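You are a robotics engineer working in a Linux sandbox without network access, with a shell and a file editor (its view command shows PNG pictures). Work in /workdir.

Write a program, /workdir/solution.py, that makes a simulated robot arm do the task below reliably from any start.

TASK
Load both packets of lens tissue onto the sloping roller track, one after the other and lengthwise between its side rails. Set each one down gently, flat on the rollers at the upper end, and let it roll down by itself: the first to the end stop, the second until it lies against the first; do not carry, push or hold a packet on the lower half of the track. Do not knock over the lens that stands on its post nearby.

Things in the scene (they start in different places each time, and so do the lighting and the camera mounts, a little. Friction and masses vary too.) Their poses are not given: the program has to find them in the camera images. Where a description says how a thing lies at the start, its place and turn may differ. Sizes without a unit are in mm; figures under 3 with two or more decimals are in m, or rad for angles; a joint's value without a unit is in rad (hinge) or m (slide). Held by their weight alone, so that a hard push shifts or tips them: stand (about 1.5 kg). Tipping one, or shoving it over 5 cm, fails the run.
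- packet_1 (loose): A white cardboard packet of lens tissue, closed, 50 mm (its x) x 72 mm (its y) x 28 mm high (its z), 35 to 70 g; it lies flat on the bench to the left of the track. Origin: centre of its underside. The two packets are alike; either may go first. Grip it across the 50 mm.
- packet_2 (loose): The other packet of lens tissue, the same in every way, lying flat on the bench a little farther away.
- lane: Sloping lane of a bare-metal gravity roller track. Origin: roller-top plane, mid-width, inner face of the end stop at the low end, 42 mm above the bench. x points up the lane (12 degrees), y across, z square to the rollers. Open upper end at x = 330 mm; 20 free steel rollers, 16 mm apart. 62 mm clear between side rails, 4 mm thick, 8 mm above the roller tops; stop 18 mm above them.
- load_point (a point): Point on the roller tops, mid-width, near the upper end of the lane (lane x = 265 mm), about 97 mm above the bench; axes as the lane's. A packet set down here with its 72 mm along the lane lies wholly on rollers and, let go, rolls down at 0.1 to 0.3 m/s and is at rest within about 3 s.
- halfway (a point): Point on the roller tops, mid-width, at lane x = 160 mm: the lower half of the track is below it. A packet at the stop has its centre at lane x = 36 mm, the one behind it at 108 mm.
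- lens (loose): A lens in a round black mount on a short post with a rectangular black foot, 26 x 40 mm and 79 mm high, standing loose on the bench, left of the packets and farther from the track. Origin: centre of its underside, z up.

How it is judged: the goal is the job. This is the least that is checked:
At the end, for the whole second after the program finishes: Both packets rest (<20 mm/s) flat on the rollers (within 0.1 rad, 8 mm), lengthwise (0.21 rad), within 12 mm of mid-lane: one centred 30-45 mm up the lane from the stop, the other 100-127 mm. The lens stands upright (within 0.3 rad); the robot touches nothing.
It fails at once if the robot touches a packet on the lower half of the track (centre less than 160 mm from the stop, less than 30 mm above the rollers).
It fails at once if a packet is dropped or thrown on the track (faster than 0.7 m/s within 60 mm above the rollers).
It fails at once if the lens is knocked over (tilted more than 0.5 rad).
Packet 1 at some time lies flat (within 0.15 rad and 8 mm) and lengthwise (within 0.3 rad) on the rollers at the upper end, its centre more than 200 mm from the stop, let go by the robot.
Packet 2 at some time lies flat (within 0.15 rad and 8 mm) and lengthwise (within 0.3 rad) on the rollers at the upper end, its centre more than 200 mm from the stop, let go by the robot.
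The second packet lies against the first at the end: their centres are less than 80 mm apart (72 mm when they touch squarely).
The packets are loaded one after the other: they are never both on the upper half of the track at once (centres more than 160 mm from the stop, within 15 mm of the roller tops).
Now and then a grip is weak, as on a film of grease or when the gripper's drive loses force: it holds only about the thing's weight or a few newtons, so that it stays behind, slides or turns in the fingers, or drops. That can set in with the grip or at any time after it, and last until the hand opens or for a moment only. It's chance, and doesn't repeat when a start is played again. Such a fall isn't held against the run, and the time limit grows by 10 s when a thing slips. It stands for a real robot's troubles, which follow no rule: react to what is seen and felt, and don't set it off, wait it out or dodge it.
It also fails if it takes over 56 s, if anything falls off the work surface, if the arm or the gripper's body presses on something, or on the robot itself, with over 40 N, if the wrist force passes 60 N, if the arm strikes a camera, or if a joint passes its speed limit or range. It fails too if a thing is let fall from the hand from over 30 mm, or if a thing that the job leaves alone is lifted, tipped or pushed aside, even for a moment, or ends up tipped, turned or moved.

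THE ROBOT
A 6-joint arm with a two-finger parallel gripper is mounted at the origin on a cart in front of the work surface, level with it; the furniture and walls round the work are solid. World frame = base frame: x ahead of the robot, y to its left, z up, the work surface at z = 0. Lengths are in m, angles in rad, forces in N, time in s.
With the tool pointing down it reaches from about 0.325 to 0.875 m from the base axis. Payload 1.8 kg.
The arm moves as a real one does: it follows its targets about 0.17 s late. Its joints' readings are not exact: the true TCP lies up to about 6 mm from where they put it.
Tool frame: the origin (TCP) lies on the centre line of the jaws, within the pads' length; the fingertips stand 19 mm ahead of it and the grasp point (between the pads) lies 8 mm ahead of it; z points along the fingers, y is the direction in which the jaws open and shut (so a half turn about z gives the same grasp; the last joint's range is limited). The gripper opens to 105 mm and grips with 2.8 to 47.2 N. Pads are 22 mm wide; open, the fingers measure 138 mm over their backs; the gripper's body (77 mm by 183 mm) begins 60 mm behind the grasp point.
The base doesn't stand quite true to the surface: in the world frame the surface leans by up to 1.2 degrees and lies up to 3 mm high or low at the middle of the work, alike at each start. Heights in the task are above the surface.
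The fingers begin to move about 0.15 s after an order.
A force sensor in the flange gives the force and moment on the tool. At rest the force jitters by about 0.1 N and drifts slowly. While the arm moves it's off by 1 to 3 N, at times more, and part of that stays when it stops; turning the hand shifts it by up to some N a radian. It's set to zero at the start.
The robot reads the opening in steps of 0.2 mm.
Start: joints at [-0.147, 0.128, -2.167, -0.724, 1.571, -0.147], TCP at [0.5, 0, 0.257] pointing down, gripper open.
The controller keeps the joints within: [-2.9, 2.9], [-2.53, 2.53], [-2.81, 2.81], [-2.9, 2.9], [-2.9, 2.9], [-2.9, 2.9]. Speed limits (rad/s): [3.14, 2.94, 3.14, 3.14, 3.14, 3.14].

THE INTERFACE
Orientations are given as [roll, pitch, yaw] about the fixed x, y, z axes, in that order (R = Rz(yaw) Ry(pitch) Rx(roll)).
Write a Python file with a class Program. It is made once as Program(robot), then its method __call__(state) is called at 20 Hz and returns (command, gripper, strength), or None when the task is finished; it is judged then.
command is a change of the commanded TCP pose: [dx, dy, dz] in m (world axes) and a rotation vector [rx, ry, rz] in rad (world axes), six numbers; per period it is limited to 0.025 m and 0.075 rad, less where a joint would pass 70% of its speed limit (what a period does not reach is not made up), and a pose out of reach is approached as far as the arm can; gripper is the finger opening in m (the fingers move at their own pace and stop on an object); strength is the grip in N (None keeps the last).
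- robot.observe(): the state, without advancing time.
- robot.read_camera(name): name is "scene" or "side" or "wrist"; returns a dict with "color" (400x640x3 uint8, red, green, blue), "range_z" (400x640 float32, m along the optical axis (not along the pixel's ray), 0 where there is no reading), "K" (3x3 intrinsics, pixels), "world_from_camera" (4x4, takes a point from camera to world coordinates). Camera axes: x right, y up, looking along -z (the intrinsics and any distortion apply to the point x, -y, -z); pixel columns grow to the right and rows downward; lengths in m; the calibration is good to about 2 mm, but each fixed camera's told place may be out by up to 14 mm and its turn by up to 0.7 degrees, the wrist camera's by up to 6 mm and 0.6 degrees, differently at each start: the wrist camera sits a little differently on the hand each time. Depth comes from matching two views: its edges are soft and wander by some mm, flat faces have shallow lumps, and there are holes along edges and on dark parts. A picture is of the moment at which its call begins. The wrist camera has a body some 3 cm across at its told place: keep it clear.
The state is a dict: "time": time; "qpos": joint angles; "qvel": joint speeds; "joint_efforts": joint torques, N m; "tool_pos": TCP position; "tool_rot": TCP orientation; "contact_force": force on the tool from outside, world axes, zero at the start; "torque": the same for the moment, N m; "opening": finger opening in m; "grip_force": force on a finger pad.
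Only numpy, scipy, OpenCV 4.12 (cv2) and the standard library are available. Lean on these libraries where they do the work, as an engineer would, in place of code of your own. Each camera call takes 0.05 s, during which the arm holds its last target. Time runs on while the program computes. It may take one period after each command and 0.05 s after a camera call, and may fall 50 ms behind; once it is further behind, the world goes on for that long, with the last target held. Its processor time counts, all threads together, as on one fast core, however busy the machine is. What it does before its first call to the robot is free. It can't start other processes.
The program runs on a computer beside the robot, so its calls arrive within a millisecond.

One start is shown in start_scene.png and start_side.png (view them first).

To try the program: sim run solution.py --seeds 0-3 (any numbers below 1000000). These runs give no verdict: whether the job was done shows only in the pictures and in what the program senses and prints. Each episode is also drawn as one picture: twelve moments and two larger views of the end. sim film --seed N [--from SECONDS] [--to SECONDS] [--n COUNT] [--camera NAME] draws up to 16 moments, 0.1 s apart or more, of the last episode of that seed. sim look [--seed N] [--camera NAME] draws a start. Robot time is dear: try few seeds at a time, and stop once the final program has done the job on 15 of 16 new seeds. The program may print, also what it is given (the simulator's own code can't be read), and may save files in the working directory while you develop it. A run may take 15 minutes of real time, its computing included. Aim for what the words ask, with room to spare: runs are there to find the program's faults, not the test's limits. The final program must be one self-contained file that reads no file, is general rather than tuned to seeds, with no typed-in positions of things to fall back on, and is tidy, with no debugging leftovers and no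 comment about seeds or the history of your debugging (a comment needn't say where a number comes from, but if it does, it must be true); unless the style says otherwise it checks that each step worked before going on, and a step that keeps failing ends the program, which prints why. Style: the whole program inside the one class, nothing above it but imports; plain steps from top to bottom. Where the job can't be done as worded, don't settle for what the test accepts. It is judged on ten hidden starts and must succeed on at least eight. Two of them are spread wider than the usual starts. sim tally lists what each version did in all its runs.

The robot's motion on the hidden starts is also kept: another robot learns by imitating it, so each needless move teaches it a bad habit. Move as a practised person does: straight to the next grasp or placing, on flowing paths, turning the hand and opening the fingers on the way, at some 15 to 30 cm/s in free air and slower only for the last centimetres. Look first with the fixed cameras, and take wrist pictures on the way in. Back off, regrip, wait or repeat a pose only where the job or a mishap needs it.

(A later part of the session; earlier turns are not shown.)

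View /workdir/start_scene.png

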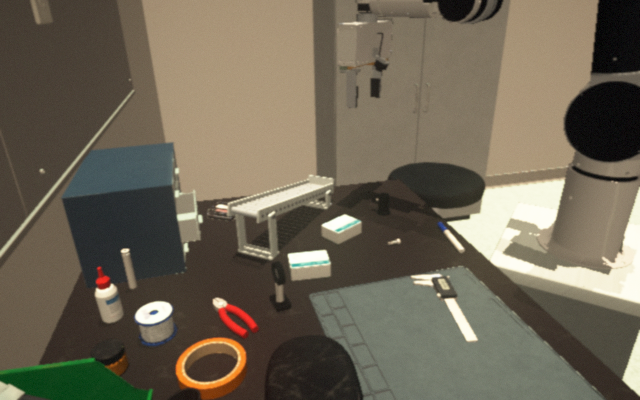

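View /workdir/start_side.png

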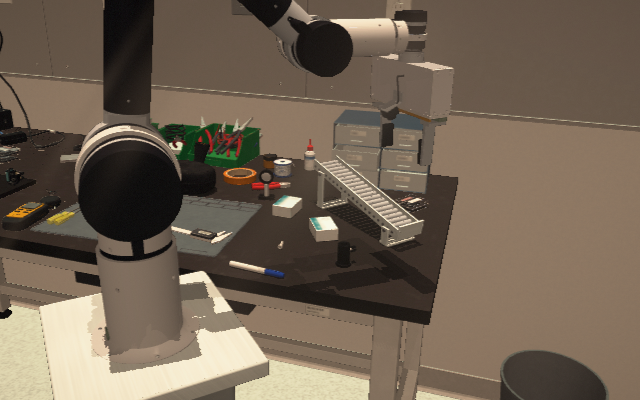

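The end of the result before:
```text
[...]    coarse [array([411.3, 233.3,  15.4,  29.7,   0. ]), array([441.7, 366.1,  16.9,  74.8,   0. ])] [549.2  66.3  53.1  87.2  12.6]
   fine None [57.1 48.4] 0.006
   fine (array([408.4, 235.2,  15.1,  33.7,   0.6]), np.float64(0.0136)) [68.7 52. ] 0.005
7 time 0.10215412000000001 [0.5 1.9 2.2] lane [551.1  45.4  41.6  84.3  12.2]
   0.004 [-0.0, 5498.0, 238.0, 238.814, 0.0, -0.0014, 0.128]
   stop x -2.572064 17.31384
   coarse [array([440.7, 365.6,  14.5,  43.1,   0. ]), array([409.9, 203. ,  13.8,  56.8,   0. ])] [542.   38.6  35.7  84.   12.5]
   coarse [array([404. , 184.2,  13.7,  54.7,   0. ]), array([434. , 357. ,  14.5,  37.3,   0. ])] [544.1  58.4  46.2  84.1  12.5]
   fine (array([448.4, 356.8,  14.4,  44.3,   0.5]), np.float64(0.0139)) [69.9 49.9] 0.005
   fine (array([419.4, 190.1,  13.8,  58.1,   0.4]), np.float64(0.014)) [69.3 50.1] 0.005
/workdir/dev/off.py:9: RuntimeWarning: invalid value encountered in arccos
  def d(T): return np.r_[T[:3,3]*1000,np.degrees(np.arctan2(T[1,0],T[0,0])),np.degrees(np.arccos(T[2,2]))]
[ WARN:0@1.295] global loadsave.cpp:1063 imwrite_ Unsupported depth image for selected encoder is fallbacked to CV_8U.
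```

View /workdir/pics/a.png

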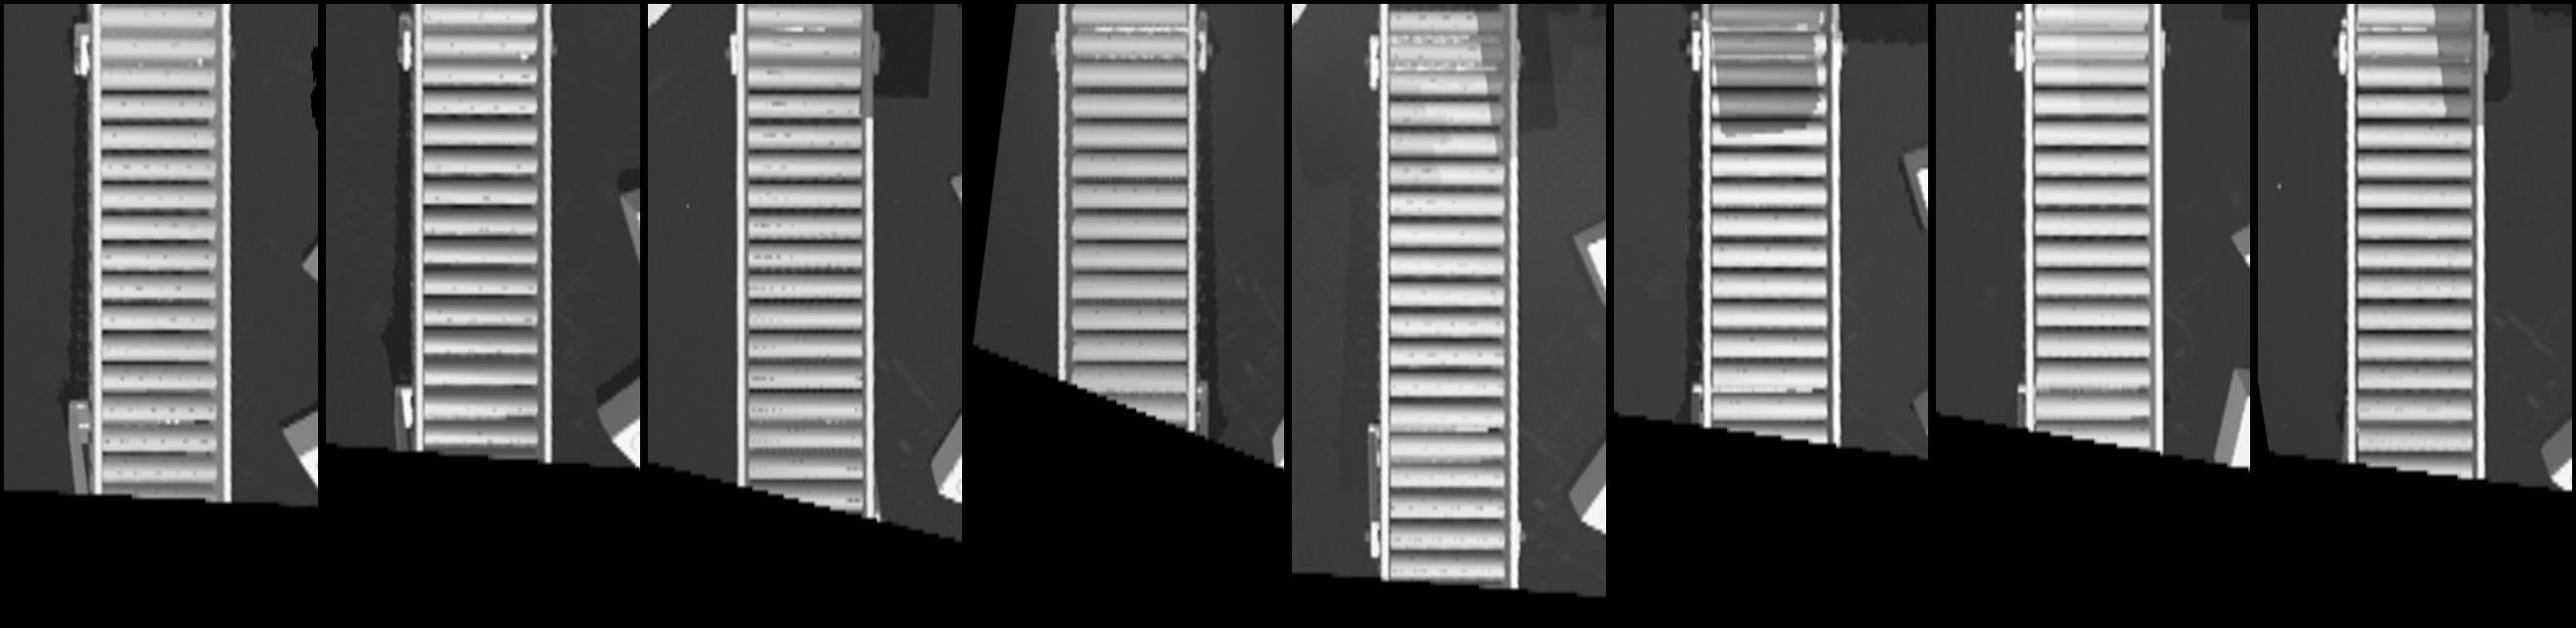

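```bash
cd /workdir; cat > dev/tail.py <<'E'

import pickle, os, glob, time
Base = Program
class Rec:
    def __init__(s, r, f): s.r, s.f = r, f
    def observe(s):
        s.st = s.r.observe(); return s.st
    def read_camera(s, n):
        d = s.r.read_camera(n); pickle.dump(('cam', n, s.st, d), s.f); return d
def _d(T): return np.round(np.r_[T[:3,3]*1000, Rotation.from_matrix(T[:3,:3]).as_euler('xyz',degrees=True)],1).tolist()
class Program(Base):
    def __init__(s, robot):
        os.makedirs('/tmp/logs', exist_ok=True)
        k = len(glob.glob('/tmp/logs/*.pkl')); s.f = open('/tmp/logs/%03d.pkl' % k, 'wb'); print('log', k)
        Base.__init__(s, Rec(robot, s.f))
    def note(s, *a):
        pickle.dump(('note', s.state['time'], a), s.f)
    def __call__(s, st):
        t = time.process_time(); out = Base.__call__(s, st)
        pickle.dump(('st', st, s.target.copy(), s.opening, time.process_time()-t), s.f); s.f.flush()
        return out
    def see_packet(s, v, *a, **k):
        r = Base.see_packet(s, v, *a, **k); s.note('packet', None if r is None else _d(r)); return r
    def see_held(s, v):
        r = Base.see_held(s, v); s.note('held', None if r is None else _d(r)); return r
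    def refine_lane(s, v, *a):
        r = Base.refine_lane(s, v, *a); s.note('lane', _d(s.lane @ s.pose([.265,0,0]))); return r
E
cat > dev/run.sh <<'E'
#!/bin/bash
# usage: run.sh seeds [extra tail]
cd /workdir; cat solution.py dev/tail.py $2 > dev/logged.py; sim run dev/logged.py --seeds $1
E
chmod +x dev/run.sh
cat > dev/show.py <<'E'
import sys,pickle,numpy as np,cv2
from scipy.spatial.transform import Rotation as Ro
np.set_printoptions(precision=1,suppress=True,linewidth=220,floatmode='fixed')
def load(k):
    f=open('/tmp/logs/%03d.pkl'%int(k),'rb');L=[]
    while True:
        try:L.append(pickle.load(f))
        except Exception:return L
if __name__=='__main__':
    L=load(sys.argv[1]);t0,t1=(map(float,sys.argv[2:4]) if len(sys.argv)>3 else (0,0));ims=[]
    for e in L:
        if e[0]=='note':print('%.2f'%e[1],*e[2])
        elif e[0]=='cam':
            im=np.ascontiguousarray(e[3]['color'][...,::-1]);cv2.putText(im,'%.2f'%e[2]['time'],(5,25),0,.8,(0,0,255),2);ims.append(cv2.resize(im,(480,300),interpolation=cv2.INTER_AREA))
        elif e[0]=='st' and t0<=e[1]['time']<t1:
            s=e[1];T=e[2];er=Ro.from_matrix(T[:3,:3]@Ro.from_euler('xyz',s['tool_rot']).as_matrix().T).as_rotvec(degrees=True)
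            print('%.2f'%s['time'],s['tool_pos']*1000,'err',(T[:3,3]-s['tool_pos'])*1000,er,'F',s['contact_force'],'op %.1f g %.1f cpu %d'%(s['opening']*1000,s['grip_force'],e[4]*1000))
    while len(ims)%4:ims.append(0*ims[0])
    cv2.imwrite('/workdir/pics/a.png',np.vstack([np.hstack(ims[i:i+4]) for i in range(0,len(ims),4)]))
E
dev/run.sh 2-2; python3 dev/show.py 0 0 9; ls pics
```

View /workdir/pics/a.png

```text
seed 2: ran (17.67 s, 0.07 s of it while the program computed)
  peaks (forces smoothed over 0.04 s; joint_speed as a share of its limit): {'wrist_N': 7.64, 'joint_speed': 0.48}
  printed:
    log 0
seed 2 drawn, picture: /workdir/pics/film_9_2.png
1 run
0.00 lane [563.5, 330.0, 101.1, -0.5, -12.2, 80.8]
0.00 lane [563.7, 330.0, 101.2, -0.5, -12.2, 80.7]
0.00 packet [429.1, 362.0, 14.3, -0.1, -1.0, 34.3]
0.00 packet [405.7, 228.3, 14.0, -0.7, 0.1, 10.3]
0.00 [499.5   0.1 256.6] err [-0.8  2.0 -0.7] [0.0 0.0 0.0] F [0.0 0.0 0.0] op 105.3 g 0.0 cpu 135
0.27 [499.5   0.1 256.6] err [-2.4  6.0 -2.0] [ 0.0 -0.0  0.0] F [ 0.1 -0.1  0.1] op 105.3 g 0.0 cpu 0
0.32 [499.5   0.1 256.6] err [-4.9 11.9 -4.1] [-0.0 -0.0  0.0] F [ 0.1 -0.2 -0.1] op 105.3 g 0.0 cpu 0
0.37 [499.5   0.1 256.6] err [-8.1 19.8 -7.0] [0.0 0.0 0.1] F [-0.5 -0.9  0.1] op 105.3 g 0.0 cpu 0
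0.42 [499.2   1.5 256.3] err [-11.8  28.2 -10.4] [-0.0  0.0  0.4] F [ 0.5 -0.8 -0.3] op 101.3 g 0.0 cpu 0
0.47 [498.0   5.0 254.9] err [-15.4  36.4 -13.7] [-0.0  0.0  0.7] F [ 1.1 -1.1 -0.0] op 93.5 g 0.0 cpu 0
0.52 [495.5  10.9 252.3] err [-17.8  42.2 -15.9] [-0.0  0.0  1.2] F [ 0.2 -1.7 -0.2] op 84.6 g 0.0 cpu 0
0.57 [492.2  18.9 249.0] err [-19.2  45.8 -17.6] [-0.1 -0.0  1.6] F [ 0.5 -0.3  0.2] op 77.8 g 0.0 cpu 1
0.62 [488.3  28.6 245.4] err [-20.0  47.6 -19.2] [-0.1 -0.0  2.1] F [-0.1 -0.1 -0.2] op 75.4 g 0.0 cpu 0
0.67 [484.2  39.2 241.9] err [-20.6  48.5 -21.2] [-0.2  0.0  2.5] F [ 0.5  0.5 -0.3] op 74.4 g 0.0 cpu 0
0.72 [479.9  50.4 238.8] err [-21.0  48.7 -23.6] [-0.2  0.2  2.9] F [ 0.5 -0.3  0.3] op 74.2 g 0.0 cpu 0
0.77 [475.6  61.8 235.6] err [-21.3  48.5 -26.3] [-0.3  0.4  3.2] F [ 0.2 -1.2 -0.3] op 74.0 g 0.0 cpu 0
0.82 [471.3  73.4 231.5] err [-21.5  48.0 -28.3] [-0.4  0.5  3.4] F [ 0.4 -0.1  1.8] op 74.0 g 0.0 cpu 0
0.87 [466.8  84.8 226.6] err [-21.5  47.7 -29.7] [-0.4  0.6  3.6] F [ 0.7 -1.0  0.4] op 74.0 g 0.0 cpu 0
0.92 [462.2  96.2 221.1] err [-21.4  47.1 -30.9] [-0.4  0.6  3.6] F [ 0.2 -1.3  0.2] op 74.0 g 0.0 cpu 0
0.97 [457.6 107.5 215.2] err [-21.2  46.6 -31.9] [-0.4  0.5  3.6] F [-0.4 -0.0  1.7] op 74.0 g 0.0 cpu 0
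1.02 [453.1 118.6 209.1] err [-21.0  45.8 -33.2] [-0.4  0.5  3.5] F [ 0.6 -0.2  0.9] op 74.0 g 0.0 cpu 0
1.07 [448.7 129.7 202.7] err [-20.8  45.0 -34.6] [-0.4  0.5  3.2] F [ 0.2 -0.8  0.9] op 74.0 g 0.0 cpu 0
1.12 [444.4 140.6 196.1] err [-20.5  44.0 -36.2] [-0.4  0.5  2.9] F [ 0.7 -0.2  0.7] op 74.0 g 0.0 cpu 0
1.17 [440.1 151.4 189.3] err [-20.1  42.7 -38.2] [-0.4  0.6  2.5] F [-0.3 -0.5  0.6] op 74.0 g 0.0 cpu 0
1.22 packet [405.3, 230.0, 13.8, -0.2, -0.3, 9.8]
1.22 [435.9 161.9 182.1] err [-19.8  41.3 -40.4] [-0.2  0.5  1.8] F [-0.6 -0.7  0.4] op 74.0 g 0.0 cpu 10
1.32 [427.7 181.1 166.4] err [-15.1  30.5 -34.9] [0.0 0.3 0.6] F [-0.8 -0.3 -0.6] op 74.0 g 0.0 cpu 0
1.37 [424.3 188.2 159.4] err [-14.8  30.8 -39.0] [0.1 0.1 0.2] F [-0.3 -0.4 -1.3] op 74.0 g 0.0 cpu 0
1.42 [422.0 195.2 153.5] err [-14.8  29.5 -45.1] [0.1 0.3 0.1] F [ 1.0 -0.8 -1.3] op 74.0 g 0.0 cpu 0
1.47 [419.8 202.5 146.9] err [-14.3  26.1 -51.2] [0.0 0.6 0.0] F [0.7 0.2 0.1] op 74.0 g 0.0 cpu 0
1.52 packet [404.0, 230.3, 13.6, -0.2, -0.5, 9.8]
1.52 [417.4 209.8 138.5] err [-13.1  20.3 -56.2] [-0.0  0.7 -0.0] F [1.0 0.7 0.2] op 74.0 g 0.0 cpu 11
1.62 [412.0 221.4 116.6] err [ -7.9   8.8 -45.9] [ 0.1  0.5 -0.1] F [ 0.7  0.9 -1.0] op 74.0 g 0.0 cpu 0
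1.67 [409.5 224.7 106.2] err [ -5.5   5.6 -44.7] [ 0.1  0.2 -0.1] F [-1.0  0.6 -1.0] op 74.0 g 0.0 cpu 0
1.72 [408.7 227.2  97.4] err [ -4.8   3.1 -43.3] [ 0.1  0.4 -0.1] F [ 0.1  0.2 -0.4] op 74.0 g 0.0 cpu 0
1.77 [408.4 228.8  88.3] err [ -4.5   1.5 -40.1] [ 0.0  0.5 -0.1] F [0.4 0.1 0.1] op 74.0 g 0.0 cpu 0
1.82 [407.8 229.6  78.5] err [ -3.9   0.7 -35.0] [ 0.0  0.5 -0.1] F [ 0.8  0.9 -0.5] op 74.0 g 0.0 cpu 0
1.87 [406.7 229.8  68.6] err [ -2.9   0.5 -28.9] [ 0.1  0.3 -0.0] F [ 0.5 -0.2 -0.2] op 74.0 g 0.0 cpu 0
1.92 [405.5 229.6  59.8] err [ -1.6   0.7 -23.1] [ 0.1  0.2 -0.0] F [-0.5 -0.1  0.5] op 74.0 g 0.0 cpu 0
1.97 [404.3 229.2  52.5] err [ -0.4   1.1 -18.3] [ 0.2  0.0 -0.0] F [ 0.3  0.6 -0.2] op 74.0 g 0.0 cpu 0
2.02 [403.3 228.9  46.8] err [  0.5   1.4 -14.5] [ 0.2 -0.1 -0.0] F [-0.5  0.6 -0.3] op 74.0 g 0.0 cpu 0
2.07 [402.6 228.6  42.4] err [  1.3   1.7 -10.3] [ 0.2 -0.2  0.0] F [ 0.4 -0.3 -0.5] op 74.0 g 0.0 cpu 0
2.12 [402.0 228.5  39.0] err [ 1.9  1.8 -7.0] [ 0.3 -0.2  0.0] F [ 0.1  0.3 -0.4] op 74.0 g 0.0 cpu 0
2.17 [401.4 228.5  36.4] err [ 2.4  1.8 -4.3] [ 0.2 -0.2  0.0] F [-0.0  0.1  0.2] op 74.0 g 0.0 cpu 0
2.22 [401.5 228.6  34.7] err [ 2.4  1.7 -2.6] [ 0.2 -0.2  0.0] F [-0.2  0.3 -0.1] op 74.0 g 0.0 cpu 0
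2.27 [402.2 229.0  33.9] err [ 1.7  1.3 -1.8] [ 0.1 -0.1  0.0] F [0.2 0.0 0.2] op 74.0 g 0.0 cpu 0
2.32 [402.9 229.3  33.8] err [ 0.9  1.0 -1.7] [ 0.1 -0.0  0.0] F [-0.2  0.0  0.3] op 74.0 g 0.0 cpu 0
2.37 [403.6 229.6  33.9] err [ 0.3  0.7 -1.8] [0.1 0.1 0.0] F [-0.1  0.3  0.3] op 69.9 g 0.0 cpu 0
2.42 [404.0 229.9  34.1] err [-0.1  0.4 -2.0] [0.0 0.1 0.0] F [-0.3  0.2  0.2] op 62.1 g 0.0 cpu 0
2.47 [404.3 230.0  34.1] err [-0.4  0.3 -2.0] [-0.0  0.2 -0.0] F [ 0.1  0.0 -0.1] op 53.3 g 0.0 cpu 0
2.52 [404.4 230.2  34.1] err [-0.6  0.1 -2.0] [-0.0  0.2 -0.0] F [-0.7 -0.1  1.5] op 49.8 g 20.0 cpu 0
2.57 [404.6 230.2  34.1] err [-0.7  0.1 -2.0] [-0.0  0.2 -0.0] F [-0.8 -0.7  3.7] op 49.8 g 20.0 cpu 0
2.62 [404.7 230.3  34.1] err [-0.9  0.0 -2.0] [-0.0  0.3 -0.0] F [-1.5 -0.4  5.4] op 49.8 g 20.0 cpu 0
2.67 [404.9 230.3  34.1] err [-1.0 -0.0 -2.0] [-0.0  0.3 -0.0] F [-2.1 -0.8  6.8] op 49.8 g 20.0 cpu 0
2.72 [404.9 230.4  34.1] err [-1.0 -0.1 -2.0] [-0.0  0.3 -0.0] F [-2.0 -0.9  7.2] op 49.8 g 20.0 cpu 0
2.77 [404.9 230.4  34.1] err [-1.0 -0.1 -2.0] [-0.1  0.3 -0.0] F [-1.9 -1.0  7.7] op 49.8 g 20.0 cpu 0
2.82 [404.9 230.4  34.1] err [-1.1 -0.1 -2.0] [-0.1  0.3 -0.0] F [-1.7 -1.1  7.4] op 49.8 g 20.0 cpu 0
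2.87 [404.9 230.4  34.1] err [-1.1 -0.1 -2.0] [-0.1  0.3 -0.0] F [-2.2 -0.9  7.6] op 49.8 g 20.0 cpu 0
2.92 [404.9 230.4  34.1] err [-1.1 -0.1 -2.0] [-0.1  0.3 -0.0] F [-1.5 -0.8  7.5] op 49.8 g 20.0 cpu 0
2.97 [404.9 230.4  34.1] err [-1.1 -0.1  0.2] [-0.1  0.3 -0.0] F [-2.1 -0.9  7.6] op 49.8 g 20.0 cpu 0
3.02 [404.9 230.4  34.1] err [-1.1 -0.1  4.7] [-0.1  0.3 -0.0] F [-1.9 -0.8  6.9] op 49.8 g 20.0 cpu 0
3.07 [404.9 230.4  34.1] err [-1.2 -0.1 11.5] [-0.0  0.3 -0.0] F [-1.6 -0.7  7.4] op 49.8 g 20.0 cpu 0
3.12 [404.9 230.4  34.1] err [-1.2 -0.1 18.7] [-0.1  0.3 -0.0] F [ 0.1 -0.3  0.4] op 49.8 g 20.0 cpu 0
3.17 [404.6 230.2  34.6] err [-0.9  0.1 25.3] [ 0.0  0.1 -0.0] F [ 0.5  0.2 -1.2] op 49.8 g 20.0 cpu 0
3.22 [404.3 230.2  37.0] err [-0.6  0.2 30.2] [ 0.1 -0.1 -0.0] F [-0.4 -0.7 -2.0] op 49.8 g 20.0 cpu 0
3.27 [405.4 230.5  42.5] err [-1.4 -0.0 31.9] [ 0.1 -0.0 -0.0] F [-0.4 -0.2 -1.6] op 49.8 g 20.0 cpu 0
3.32 [406.9 231.1  49.9] err [-2.4 -0.3 31.7] [-0.0  0.2 -0.0] F [ 0.4 -0.4 -0.8] op 49.8 g 20.0 cpu 0
3.37 [408.0 231.6  57.8] err [-2.7 -0.4 31.0] [-0.1  0.4 -0.0] F [ 0.2 -0.0 -0.6] op 49.8 g 20.0 cpu 0
3.42 [408.6 231.8  65.6] err [-2.3 -0.1 30.3] [-0.1  0.5 -0.0] F [ 0.1 -0.0 -0.7] op 49.8 g 20.0 cpu 0
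3.47 [409.1 231.9  73.2] err [-1.5  0.4 29.7] [-0.1  0.5  0.2] F [-0.3  0.2 -0.2] op 49.8 g 20.0 cpu 0
3.52 held [-1.6, 0.0, 21.0, 179.9, -0.1, 0.0]
3.52 lane [559.9, 320.0, 98.9, -0.5, -12.2, 80.9]
3.52 [409.1 232.0  80.3] err [ 0.1  1.2 29.5] [-0.0  0.4  1.0] F [ 1.1  1.0 -0.1] op 49.8 g 20.0 cpu 16
3.62 [408.4 231.7  93.3] err [ 2.6  2.4 23.3] [0.2 0.1 2.1] F [-0.3 -0.3  0.0] op 49.8 g 20.0 cpu 0
3.67 [408.4 231.7  98.6] err [ 4.8  3.6 24.7] [ 0.4 -0.1  3.7] F [ 0.1 -0.8 -0.0] op 49.8 g 20.0 cpu 0
3.72 [408.8 232.1 103.2] err [ 6.9  4.5 26.6] [ 0.6 -0.5  5.1] F [-0.4 -0.5 -0.7] op 49.8 g 20.0 cpu 0
3.77 [409.8 232.7 108.1] err [ 8.8  5.4 28.1] [ 0.8 -0.8  6.6] F [-0.8  0.7 -1.0] op 49.8 g 20.0 cpu 0
3.82 [411.3 233.6 113.7] err [10.5  6.1 28.7] [ 1.0 -1.0  8.0] F [-0.3  0.5 -0.4] op 49.8 g 20.0 cpu 0
3.87 [413.4 234.9 120.1] err [11.9  6.6 28.3] [ 1.2 -1.2  9.3] F [-0.0 -0.1 -0.1] op 49.8 g 20.0 cpu 0
3.92 [415.9 236.5 126.7] err [13.3  7.0 27.3] [ 1.3 -1.3 10.5] F [-0.2  0.7 -0.4] op 49.8 g 20.0 cpu 0
3.97 [418.6 238.4 133.3] err [14.8  7.4 26.1] [ 1.4 -1.4 11.6] F [ 0.3  0.5 -0.8] op 49.8 g 20.0 cpu 0
4.02 [421.5 240.5 139.7] err [16.4  7.6 24.7] [ 1.5 -1.5 12.5] F [ 0.1  0.6 -1.6] op 49.8 g 20.0 cpu 0
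4.07 [424.7 242.9 145.7] err [18.1  7.8 23.3] [ 1.6 -1.6 13.2] F [ 1.3 -0.0 -1.3] op 49.8 g 20.0 cpu 0
4.12 [428.1 245.5 151.4] err [19.8  7.8 21.9] [ 1.6 -1.7 13.8] F [-0.7 -0.1 -0.0] op 49.8 g 20.0 cpu 0
4.17 [431.8 248.4 156.8] err [21.4  7.6 20.3] [ 1.7 -1.8 14.2] F [-2.0  1.1 -0.4] op 49.8 g 20.0 cpu 0
4.22 held [-1.9, 0.0, 21.1, 180.0, -0.1, 0.0]
4.22 lane [561.1, 319.8, 98.6, -0.5, -12.2, 80.8]
4.22 [435.8 251.6 161.8] err [23.3  7.4 18.8] [ 1.7 -1.8 14.4] F [ 0.3  1.0 -0.7] op 49.8 g 20.0 cpu 20
4.32 [444.3 257.4 170.5] err [20.7  4.6 13.1] [ 1.4 -1.5 11.7] F [0.4 1.4 0.2] op 49.8 g 20.0 cpu 0
4.37 [447.9 259.4 173.5] err [23.2  5.7 12.7] [ 1.5 -1.6 12.7] F [-0.9  1.0 -0.5] op 49.8 g 20.0 cpu 0
4.42 [451.7 261.6 176.1] err [25.5  6.7 12.2] [ 1.6 -1.8 13.3] F [-1.4  0.4 -1.0] op 49.8 g 20.0 cpu 0
4.47 [456.5 264.2 179.7] err [27.0  7.3 10.3] [ 1.6 -1.8 13.6] F [-1.0  2.0 -0.7] op 49.8 g 20.0 cpu 0
4.52 [462.1 267.1 184.1] err [27.7  7.6  7.1] [ 1.5 -1.6 13.5] F [-1.3  1.3  0.8] op 49.8 g 20.0 cpu 0
4.57 [468.2 270.3 188.3] err [28.0  7.7  3.7] [ 1.4 -1.4 13.2] F [ 0.4  1.8 -0.4] op 49.8 g 20.0 cpu 0
4.62 [474.4 273.5 191.5] err [28.2  7.8  0.7] [ 1.3 -1.2 12.7] F [-0.1  0.7  1.1] op 49.8 g 20.0 cpu 0
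4.67 held [-1.8, 0.0, 21.1, 179.9, -0.1, 0.0]
4.67 lane [561.0, 319.8, 98.7, -0.5, -12.2, 81.0]
4.67 [480.5 276.7 193.5] err [28.4  7.9 -1.5] [ 1.2 -1.0 12.0] F [0.1 1.7 0.8] op 49.8 g 20.0 cpu 20
4.77 [492.3 282.6 195.3] err [23.0  5.1 -3.9] [ 0.8 -0.6  8.7] F [0.7 2.2 0.1] op 49.8 g 20.0 cpu 0
4.82 [496.7 284.9 195.2] err [24.9  6.1 -5.0] [ 0.8 -0.6  8.4] F [ 0.0  2.5 -0.5] op 49.8 g 20.0 cpu 1
4.87 [501.2 287.4 195.2] err [26.6  6.8 -6.8] [ 0.7 -0.6  7.8] F [-0.7  1.6 -0.4] op 49.8 g 20.0 cpu 0
4.92 [506.5 290.2 195.4] err [27.3  7.0 -9.3] [ 0.6 -0.4  6.9] F [-0.9  1.2 -0.6] op 49.8 g 20.0 cpu 0
4.97 [512.4 293.3 195.3] err [ 27.2   7.0 -12.2] [ 0.4 -0.2  5.6] F [-1.4  1.4 -0.1] op 49.8 g 20.0 cpu 0
5.02 [518.5 296.4 194.5] err [ 26.5   6.6 -15.1] [0.2 0.0 4.1] F [-1.2  2.1 -0.7] op 49.8 g 20.0 cpu 1
5.07 [524.5 299.4 192.9] err [ 25.4   6.1 -18.1] [0.0 0.2 2.6] F [-1.1  1.8 -0.5] op 49.8 g 20.0 cpu 0
5.12 [530.5 302.3 190.6] err [ 23.6   5.3 -21.2] [-0.1  0.3  1.5] F [-0.9  1.2 -0.5] op 49.8 g 20.0 cpu 0
5.17 held [-1.9, 0.0, 21.1, 179.9, -0.1, 0.0]
5.17 lane [561.5, 319.8, 98.7, -0.5, -12.2, 80.8]
5.17 [536.4 304.9 187.6] err [ 20.9   4.4 -24.5] [-0.2  0.4  0.7] F [-1.0  1.6 -0.5] op 49.8 g 20.0 cpu 18
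5.27 [546.1 308.8 179.0] err [ 12.8   1.3 -21.6] [-0.2  0.3 -0.0] F [ 0.2  2.1 -0.1] op 49.8 g 20.0 cpu 0
5.32 [548.9 309.8 173.9] err [ 10.5   0.4 -21.4] [-0.2  0.1 -0.2] F [-0.1  2.4 -0.8] op 49.8 g 20.0 cpu 0
5.37 [551.1 310.6 168.6] err [  8.5   0.3 -19.9] [-0.1 -0.2 -0.3] F [-1.0  2.6 -1.1] op 49.8 g 20.0 cpu 0
5.42 [553.6 311.5 164.0] err [  6.2   0.1 -18.3] [-0.1 -0.2 -0.3] F [-1.3  2.8  0.1] op 49.8 g 20.0 cpu 0
5.47 [555.5 312.2 159.3] err [  4.3  -0.0 -16.0] [-0.1 -0.1 -0.3] F [-0.5  1.9  0.0] op 49.8 g 20.0 cpu 0
5.52 [556.7 312.6 154.4] err [  3.3  -0.0 -13.1] [-0.1 -0.1 -0.3] F [-1.3  2.1  0.2] op 49.8 g 20.0 cpu 0
5.57 [557.4 312.9 150.0] err [  2.6   0.0 -10.2] [-0.1 -0.2 -0.3] F [-0.8  2.4 -0.3] op 49.8 g 20.0 cpu 0
5.62 [558.0 313.1 146.6] err [ 2.1  0.1 -8.0] [-0.1 -0.2 -0.3] F [-0.7  1.9 -0.1] op 49.8 g 20.0 cpu 0
5.67 [558.6 313.2 144.1] err [ 1.6  0.1 -6.5] [-0.1 -0.1 -0.3] F [-0.4  1.6 -0.7] op 49.8 g 20.0 cpu 0
5.72 [559.1 313.4 142.3] err [ 1.1 -0.0 -5.0] [-0.1 -0.1 -0.2] F [-0.4  1.7  0.1] op 49.8 g 20.0 cpu 0
5.77 [559.5 313.6 141.0] err [ 0.6 -0.1 -4.3] [-0.1 -0.1 -0.2] F [-0.6  1.5  0.4] op 49.8 g 20.0 cpu 0
5.82 [559.9 313.7 140.1] err [ 0.3 -0.1 -4.0] [-0.2 -0.0 -0.1] F [-0.5  2.0 -0.2] op 49.8 g 20.0 cpu 0
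5.87 [560.1 313.8 139.3] err [ 0.1 -0.0 -3.8] [-0.2  0.0 -0.1] F [-0.8  1.6  0.1] op 49.8 g 20.0 cpu 0
5.92 [560.3 313.9 138.8] err [-0.1  0.0 -3.8] [-0.2  0.0 -0.1] F [-0.9  1.9  0.2] op 49.8 g 20.0 cpu 0
5.97 [560.5 313.9 138.3] err [-0.2  0.1 -4.0] [-0.2  0.1 -0.1] F [-0.9  2.0  0.1] op 49.8 g 20.0 cpu 0
6.02 [560.6 314.0 137.8] err [-0.3  0.2 -4.0] [-0.2  0.1 -0.1] F [-0.8  2.1  0.0] op 49.8 g 20.0 cpu 0
6.07 [560.8 314.0 137.2] err [-0.4  0.3 -4.0] [-0.2  0.1 -0.0] F [-0.8  2.2  0.3] op 49.8 g 20.0 cpu 0
6.12 [560.8 314.1 136.6] err [-0.5  0.4 -4.0] [-0.2  0.1 -0.0] F [-0.9  2.1 -0.1] op 49.8 g 20.0 cpu 0
6.17 [560.9 314.1 135.8] err [-0.5  0.5 -3.8] [-0.2  0.1 -0.0] F [-0.6  2.0  0.1] op 49.8 g 20.0 cpu 0
6.22 [560.9 314.1 135.1] err [-0.5  0.6 -3.7] [-0.2  0.0  0.0] F [-0.4  1.8 -0.0] op 49.8 g 20.0 cpu 0
6.27 [561.0 314.1 134.4] err [-0.6  0.6 -3.0] [-0.2  0.0  0.0] F [-0.2  1.5  0.1] op 49.8 g 20.0 cpu 0
6.32 [561.0 314.1 133.8] err [-0.6  0.5 -2.4] [-0.2  0.0  0.0] F [-0.4  1.6 -0.1] op 49.8 g 20.0 cpu 0
6.37 [561.1 314.1 133.1] err [-0.7  0.5 -1.7] [-0.2  0.0  0.0] F [-0.4  2.1 -0.1] op 49.8 g 20.0 cpu 0
6.42 [561.1 314.0 132.6] err [-0.7  0.7 -1.2] [-0.1  0.0  0.1] F [-0.3  1.7 -0.3] op 49.8 g 20.0 cpu 0
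6.47 [561.3 314.0 132.5] err [-0.9  0.6 -1.1] [-0.1  0.0  0.1] F [-1.0  1.7  1.4] op 49.8 g 20.0 cpu 0
6.52 [561.4 314.1 132.6] err [-1.0  0.6 -1.1] [-0.2  0.1  0.1] F [-1.4  1.7  1.0] op 49.8 g 20.0 cpu 0
6.57 [561.4 314.1 132.6] err [-1.0  0.6 -1.1] [-0.2  0.1  0.1] F [-1.1  1.9  0.8] op 49.8 g 20.0 cpu 0
6.62 [561.4 314.1 132.6] err [-1.0  0.6 -1.1] [-0.2  0.1  0.1] F [-1.0  1.6  0.9] op 49.8 g 20.0 cpu 0
6.67 [561.4 314.1 132.5] err [-1.0  0.6 -1.1] [-0.2  0.1  0.1] F [-1.1  1.6  0.8] op 49.8 g 20.0 cpu 0
6.72 [561.4 314.1 132.6] err [-1.0  0.6 -1.1] [-0.2  0.1  0.1] F [-0.7  1.8  0.9] op 49.8 g 20.0 cpu 0
6.77 [561.4 314.1 132.5] err [-1.0  0.6 -1.1] [-0.2  0.1  0.1] F [-0.8  1.8  0.6] op 49.8 g 20.0 cpu 5
6.87 [561.4 313.9 132.5] err [-1.0  0.7 -1.1] [-0.1  0.1  0.1] F [-0.8  1.6  0.9] op 49.8 g 20.0 cpu 0
6.92 [561.4 314.0 132.5] err [-1.0  0.7 -1.1] [-0.1  0.1  0.1] F [-0.6  1.9  0.9] op 49.8 g 20.0 cpu 0
6.97 [561.4 313.9 132.5] err [-1.0  0.7 -1.1] [-0.1  0.1  0.1] F [-0.9  1.7  0.7] op 49.8 g 20.0 cpu 0
7.02 [561.4 313.9 132.5] err [-1.0  0.7 -1.1] [-0.1  0.1  0.1] F [-0.6  1.8  0.8] op 54.1 g 0.0 cpu 0
7.07 [561.4 313.9 132.5] err [-1.0  0.7 -1.1] [-0.1  0.1  0.1] F [-0.6  1.7  0.5] op 61.7 g 0.0 cpu 0
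7.12 [561.4 313.9 132.5] err [-1.0  0.7 -1.1] [-0.1  0.1  0.1] F [-0.7  1.8  0.5] op 69.3 g 0.0 cpu 0
7.17 [561.4 313.9 132.5] err [-1.0  0.7 -1.1] [-0.1  0.1  0.1] F [-0.7  1.9  0.2] op 72.4 g 0.0 cpu 0
7.22 [561.4 313.9 132.5] err [-1.1  0.2  1.1] [-0.1  0.1  0.1] F [-0.6  2.1  0.4] op 73.4 g 0.0 cpu 0
7.27 [561.4 313.9 132.5] err [-1.3 -0.7  5.5] [-0.1  0.1  0.1] F [-0.7  2.0  0.5] op 73.8 g 0.0 cpu 0
7.32 [561.4 313.9 132.5] err [-1.6 -2.1 12.1] [-0.1  0.1  0.1] F [-1.2  1.9  0.3] op 74.0 g 0.0 cpu 0
7.37 [561.4 313.9 132.5] err [-2.2 -2.2 21.0] [-0.2  0.1 -0.2] F [-0.9  2.0  0.6] op 74.0 g 0.0 cpu 0
7.42 [561.3 313.9 133.0] err [-4.6 -1.1 29.7] [-0.4  0.2 -1.2] F [-0.0  1.9  0.0] op 74.0 g 0.0 cpu 0
7.47 [560.2 313.5 135.0] err [-8.5  1.1 35.8] [-0.6  0.1 -2.7] F [-0.5  1.9 -1.0] op 74.0 g 0.0 cpu 0
7.52 [559.4 313.1 140.4] err [-14.6   4.1  36.4] [-1.0  0.3 -4.6] F [-0.0  2.3 -1.5] op 74.0 g 0.0 cpu 0
7.57 [559.4 312.5 149.2] err [-22.8   7.9  31.5] [-1.4  0.7 -6.4] F [-0.3  2.3 -0.0] op 74.0 g 0.0 cpu 0
7.62 [559.6 312.1 159.9] err [-31.7  11.5  22.8] [-1.9  1.4 -8.1] F [0.8 0.8 1.1] op 74.0 g 0.0 cpu 0
7.67 [557.5 313.0 169.9] err [-38.6  14.0  13.3] [-2.3  2.0 -9.6] F [1.2 1.6 1.3] op 74.0 g 0.0 cpu 0
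7.72 [552.3 315.0 177.4] err [-42.4  15.4   5.0] [ -2.7   2.4 -11.0] F [0.3 1.4 0.2] op 74.0 g 0.0 cpu 1
7.77 [545.3 317.7 182.4] err [-44.2  16.0  -2.0] [ -3.0   2.6 -12.2] F [-1.0  2.0  0.5] op 74.0 g 0.0 cpu 0
7.82 [537.3 320.9 185.4] err [-44.7  16.1  -7.8] [ -3.2   2.8 -13.1] F [-0.7  1.5  1.6] op 74.0 g 0.0 cpu 0
7.87 [528.8 324.4 186.5] err [-44.5  15.7 -12.6] [ -3.3   2.8 -13.7] F [-1.3  1.4  0.9] op 74.0 g 0.0 cpu 0
7.92 [520.0 327.9 186.1] err [-43.7  15.2 -16.5] [ -3.3   2.8 -13.9] F [-0.5  1.1  1.1] op 74.0 g 0.0 cpu 0
7.97 [511.2 331.4 184.3] err [-42.5  14.7 -20.0] [ -3.3   2.8 -13.9] F [-0.0  0.9  0.9] op 74.0 g 0.0 cpu 0
8.02 [502.4 334.7 181.4] err [-40.9  14.0 -22.9] [ -3.2   2.6 -13.5] F [-0.2  1.4  1.4] op 74.0 g 0.0 cpu 0
8.07 packet [430.1, 365.4, 13.7, -0.6, -0.5, 32.2]
8.07 [493.9 337.9 177.6] err [-38.4  14.6 -25.6] [ -3.3   2.5 -13.5] F [-0.8  2.0  1.7] op 74.0 g 0.0 cpu 11
8.17 [478.2 343.7 169.5] err [-28.4  12.0 -24.4] [ -2.6   1.8 -10.3] F [-0.1  0.6 -0.4] op 74.0 g 0.0 cpu 0
8.22 [472.8 346.0 167.0] err [-28.0  12.3 -29.4] [ -2.6   1.9 -10.0] F [-0.4  0.6  0.3] op 74.0 g 0.0 cpu 0
8.27 [468.3 348.6 164.3] err [-28.0  12.0 -34.6] [-2.4  1.9 -8.9] F [-0.2  1.1  0.2] op 74.0 g 0.0 cpu 0
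8.32 [463.8 351.5 160.4] err [-27.2  10.7 -38.9] [-2.2  1.8 -7.2] F [0.4 1.1 0.9] op 74.0 g 0.0 cpu 0
8.37 [459.0 354.5 154.7] err [-25.4   9.2 -41.8] [-1.8  1.6 -5.1] F [-0.1  1.1  0.8] op 74.0 g 0.0 cpu 0
8.42 [454.3 357.2 147.7] err [-22.9   7.5 -43.7] [-1.4  1.4 -3.3] F [0.7 0.5 0.4] op 74.0 g 0.0 cpu 0
8.47 [450.0 359.6 139.9] err [-20.0   5.7 -45.0] [-1.1  1.2 -2.0] F [1.1 0.2 0.5] op 74.0 g 0.0 cpu 0
8.52 packet [429.0, 365.4, 13.6, -0.3, -0.6, 32.7]
8.52 [446.3 361.6 131.6] err [-17.3   3.8 -45.9] [-0.7  1.0 -0.8] F [0.0 0.5 0.6] op 74.0 g 0.0 cpu 16
8.62 [440.5 364.0 114.1] err [-11.9   1.4 -37.7] [-0.4  0.8  0.2] F [-0.4  0.5 -1.2] op 74.0 g 0.0 cpu 0
8.67 [438.6 364.4 106.5] err [-10.0   0.9 -39.4] [-0.2  0.6  0.4] F [ 0.3  1.2 -0.3] op 74.0 g 0.0 cpu 0
8.72 [437.8 365.0 100.1] err [ -9.2   0.4 -41.6] [-0.2  0.7  0.5] F [ 0.4  0.8 -0.3] op 74.0 g 0.0 cpu 0
8.77 [437.7 365.4  93.5] err [ -9.0  -0.1 -41.7] [-0.3  0.8  0.5] F [-0.0  0.8  0.1] op 74.0 g 0.0 cpu 0
8.82 [437.6 365.6  85.8] err [ -8.9  -0.2 -39.4] [-0.3  0.9  0.5] F [0.5 0.4 0.6] op 74.0 g 0.0 cpu 0
8.87 [437.3 365.4  77.1] err [ -8.6  -0.1 -35.1] [-0.3  0.9  0.5] F [0.3 1.0 0.9] op 74.0 g 0.0 cpu 0
8.92 [436.7 365.0  68.3] err [ -8.0   0.3 -29.7] [-0.2  0.8  0.5] F [-0.0  0.8 -0.3] op 74.0 g 0.0 cpu 0
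8.97 [435.8 364.5  60.2] err [ -7.1   0.9 -24.4] [-0.1  0.6  0.5] F [-0.0  0.7 -0.6] op 74.0 g 0.0 cpu 0
10.32 held [-3.4, 0.0, 21.6, 179.8, -0.4, 0.0]
10.32 lane [561.5, 319.8, 98.7, -0.5, -12.2, 80.8]
10.82 held [-3.6, 0.0, 21.6, 179.8, -0.4, 0.0]
10.82 lane [561.3, 319.9, 98.0, -0.5, -12.2, 81.1]
11.17 held [-3.4, 0.0, 21.6, 179.8, -0.4, 0.0]
11.17 lane [561.3, 319.9, 98.3, -0.5, -12.2, 81.2]
11.57 held [-3.5, 0.0, 21.6, 179.9, -0.4, 0.0]
11.57 lane [561.8, 319.8, 98.3, -0.5, -12.2, 81.2]
a.png
b.png
film_9_2.png
```

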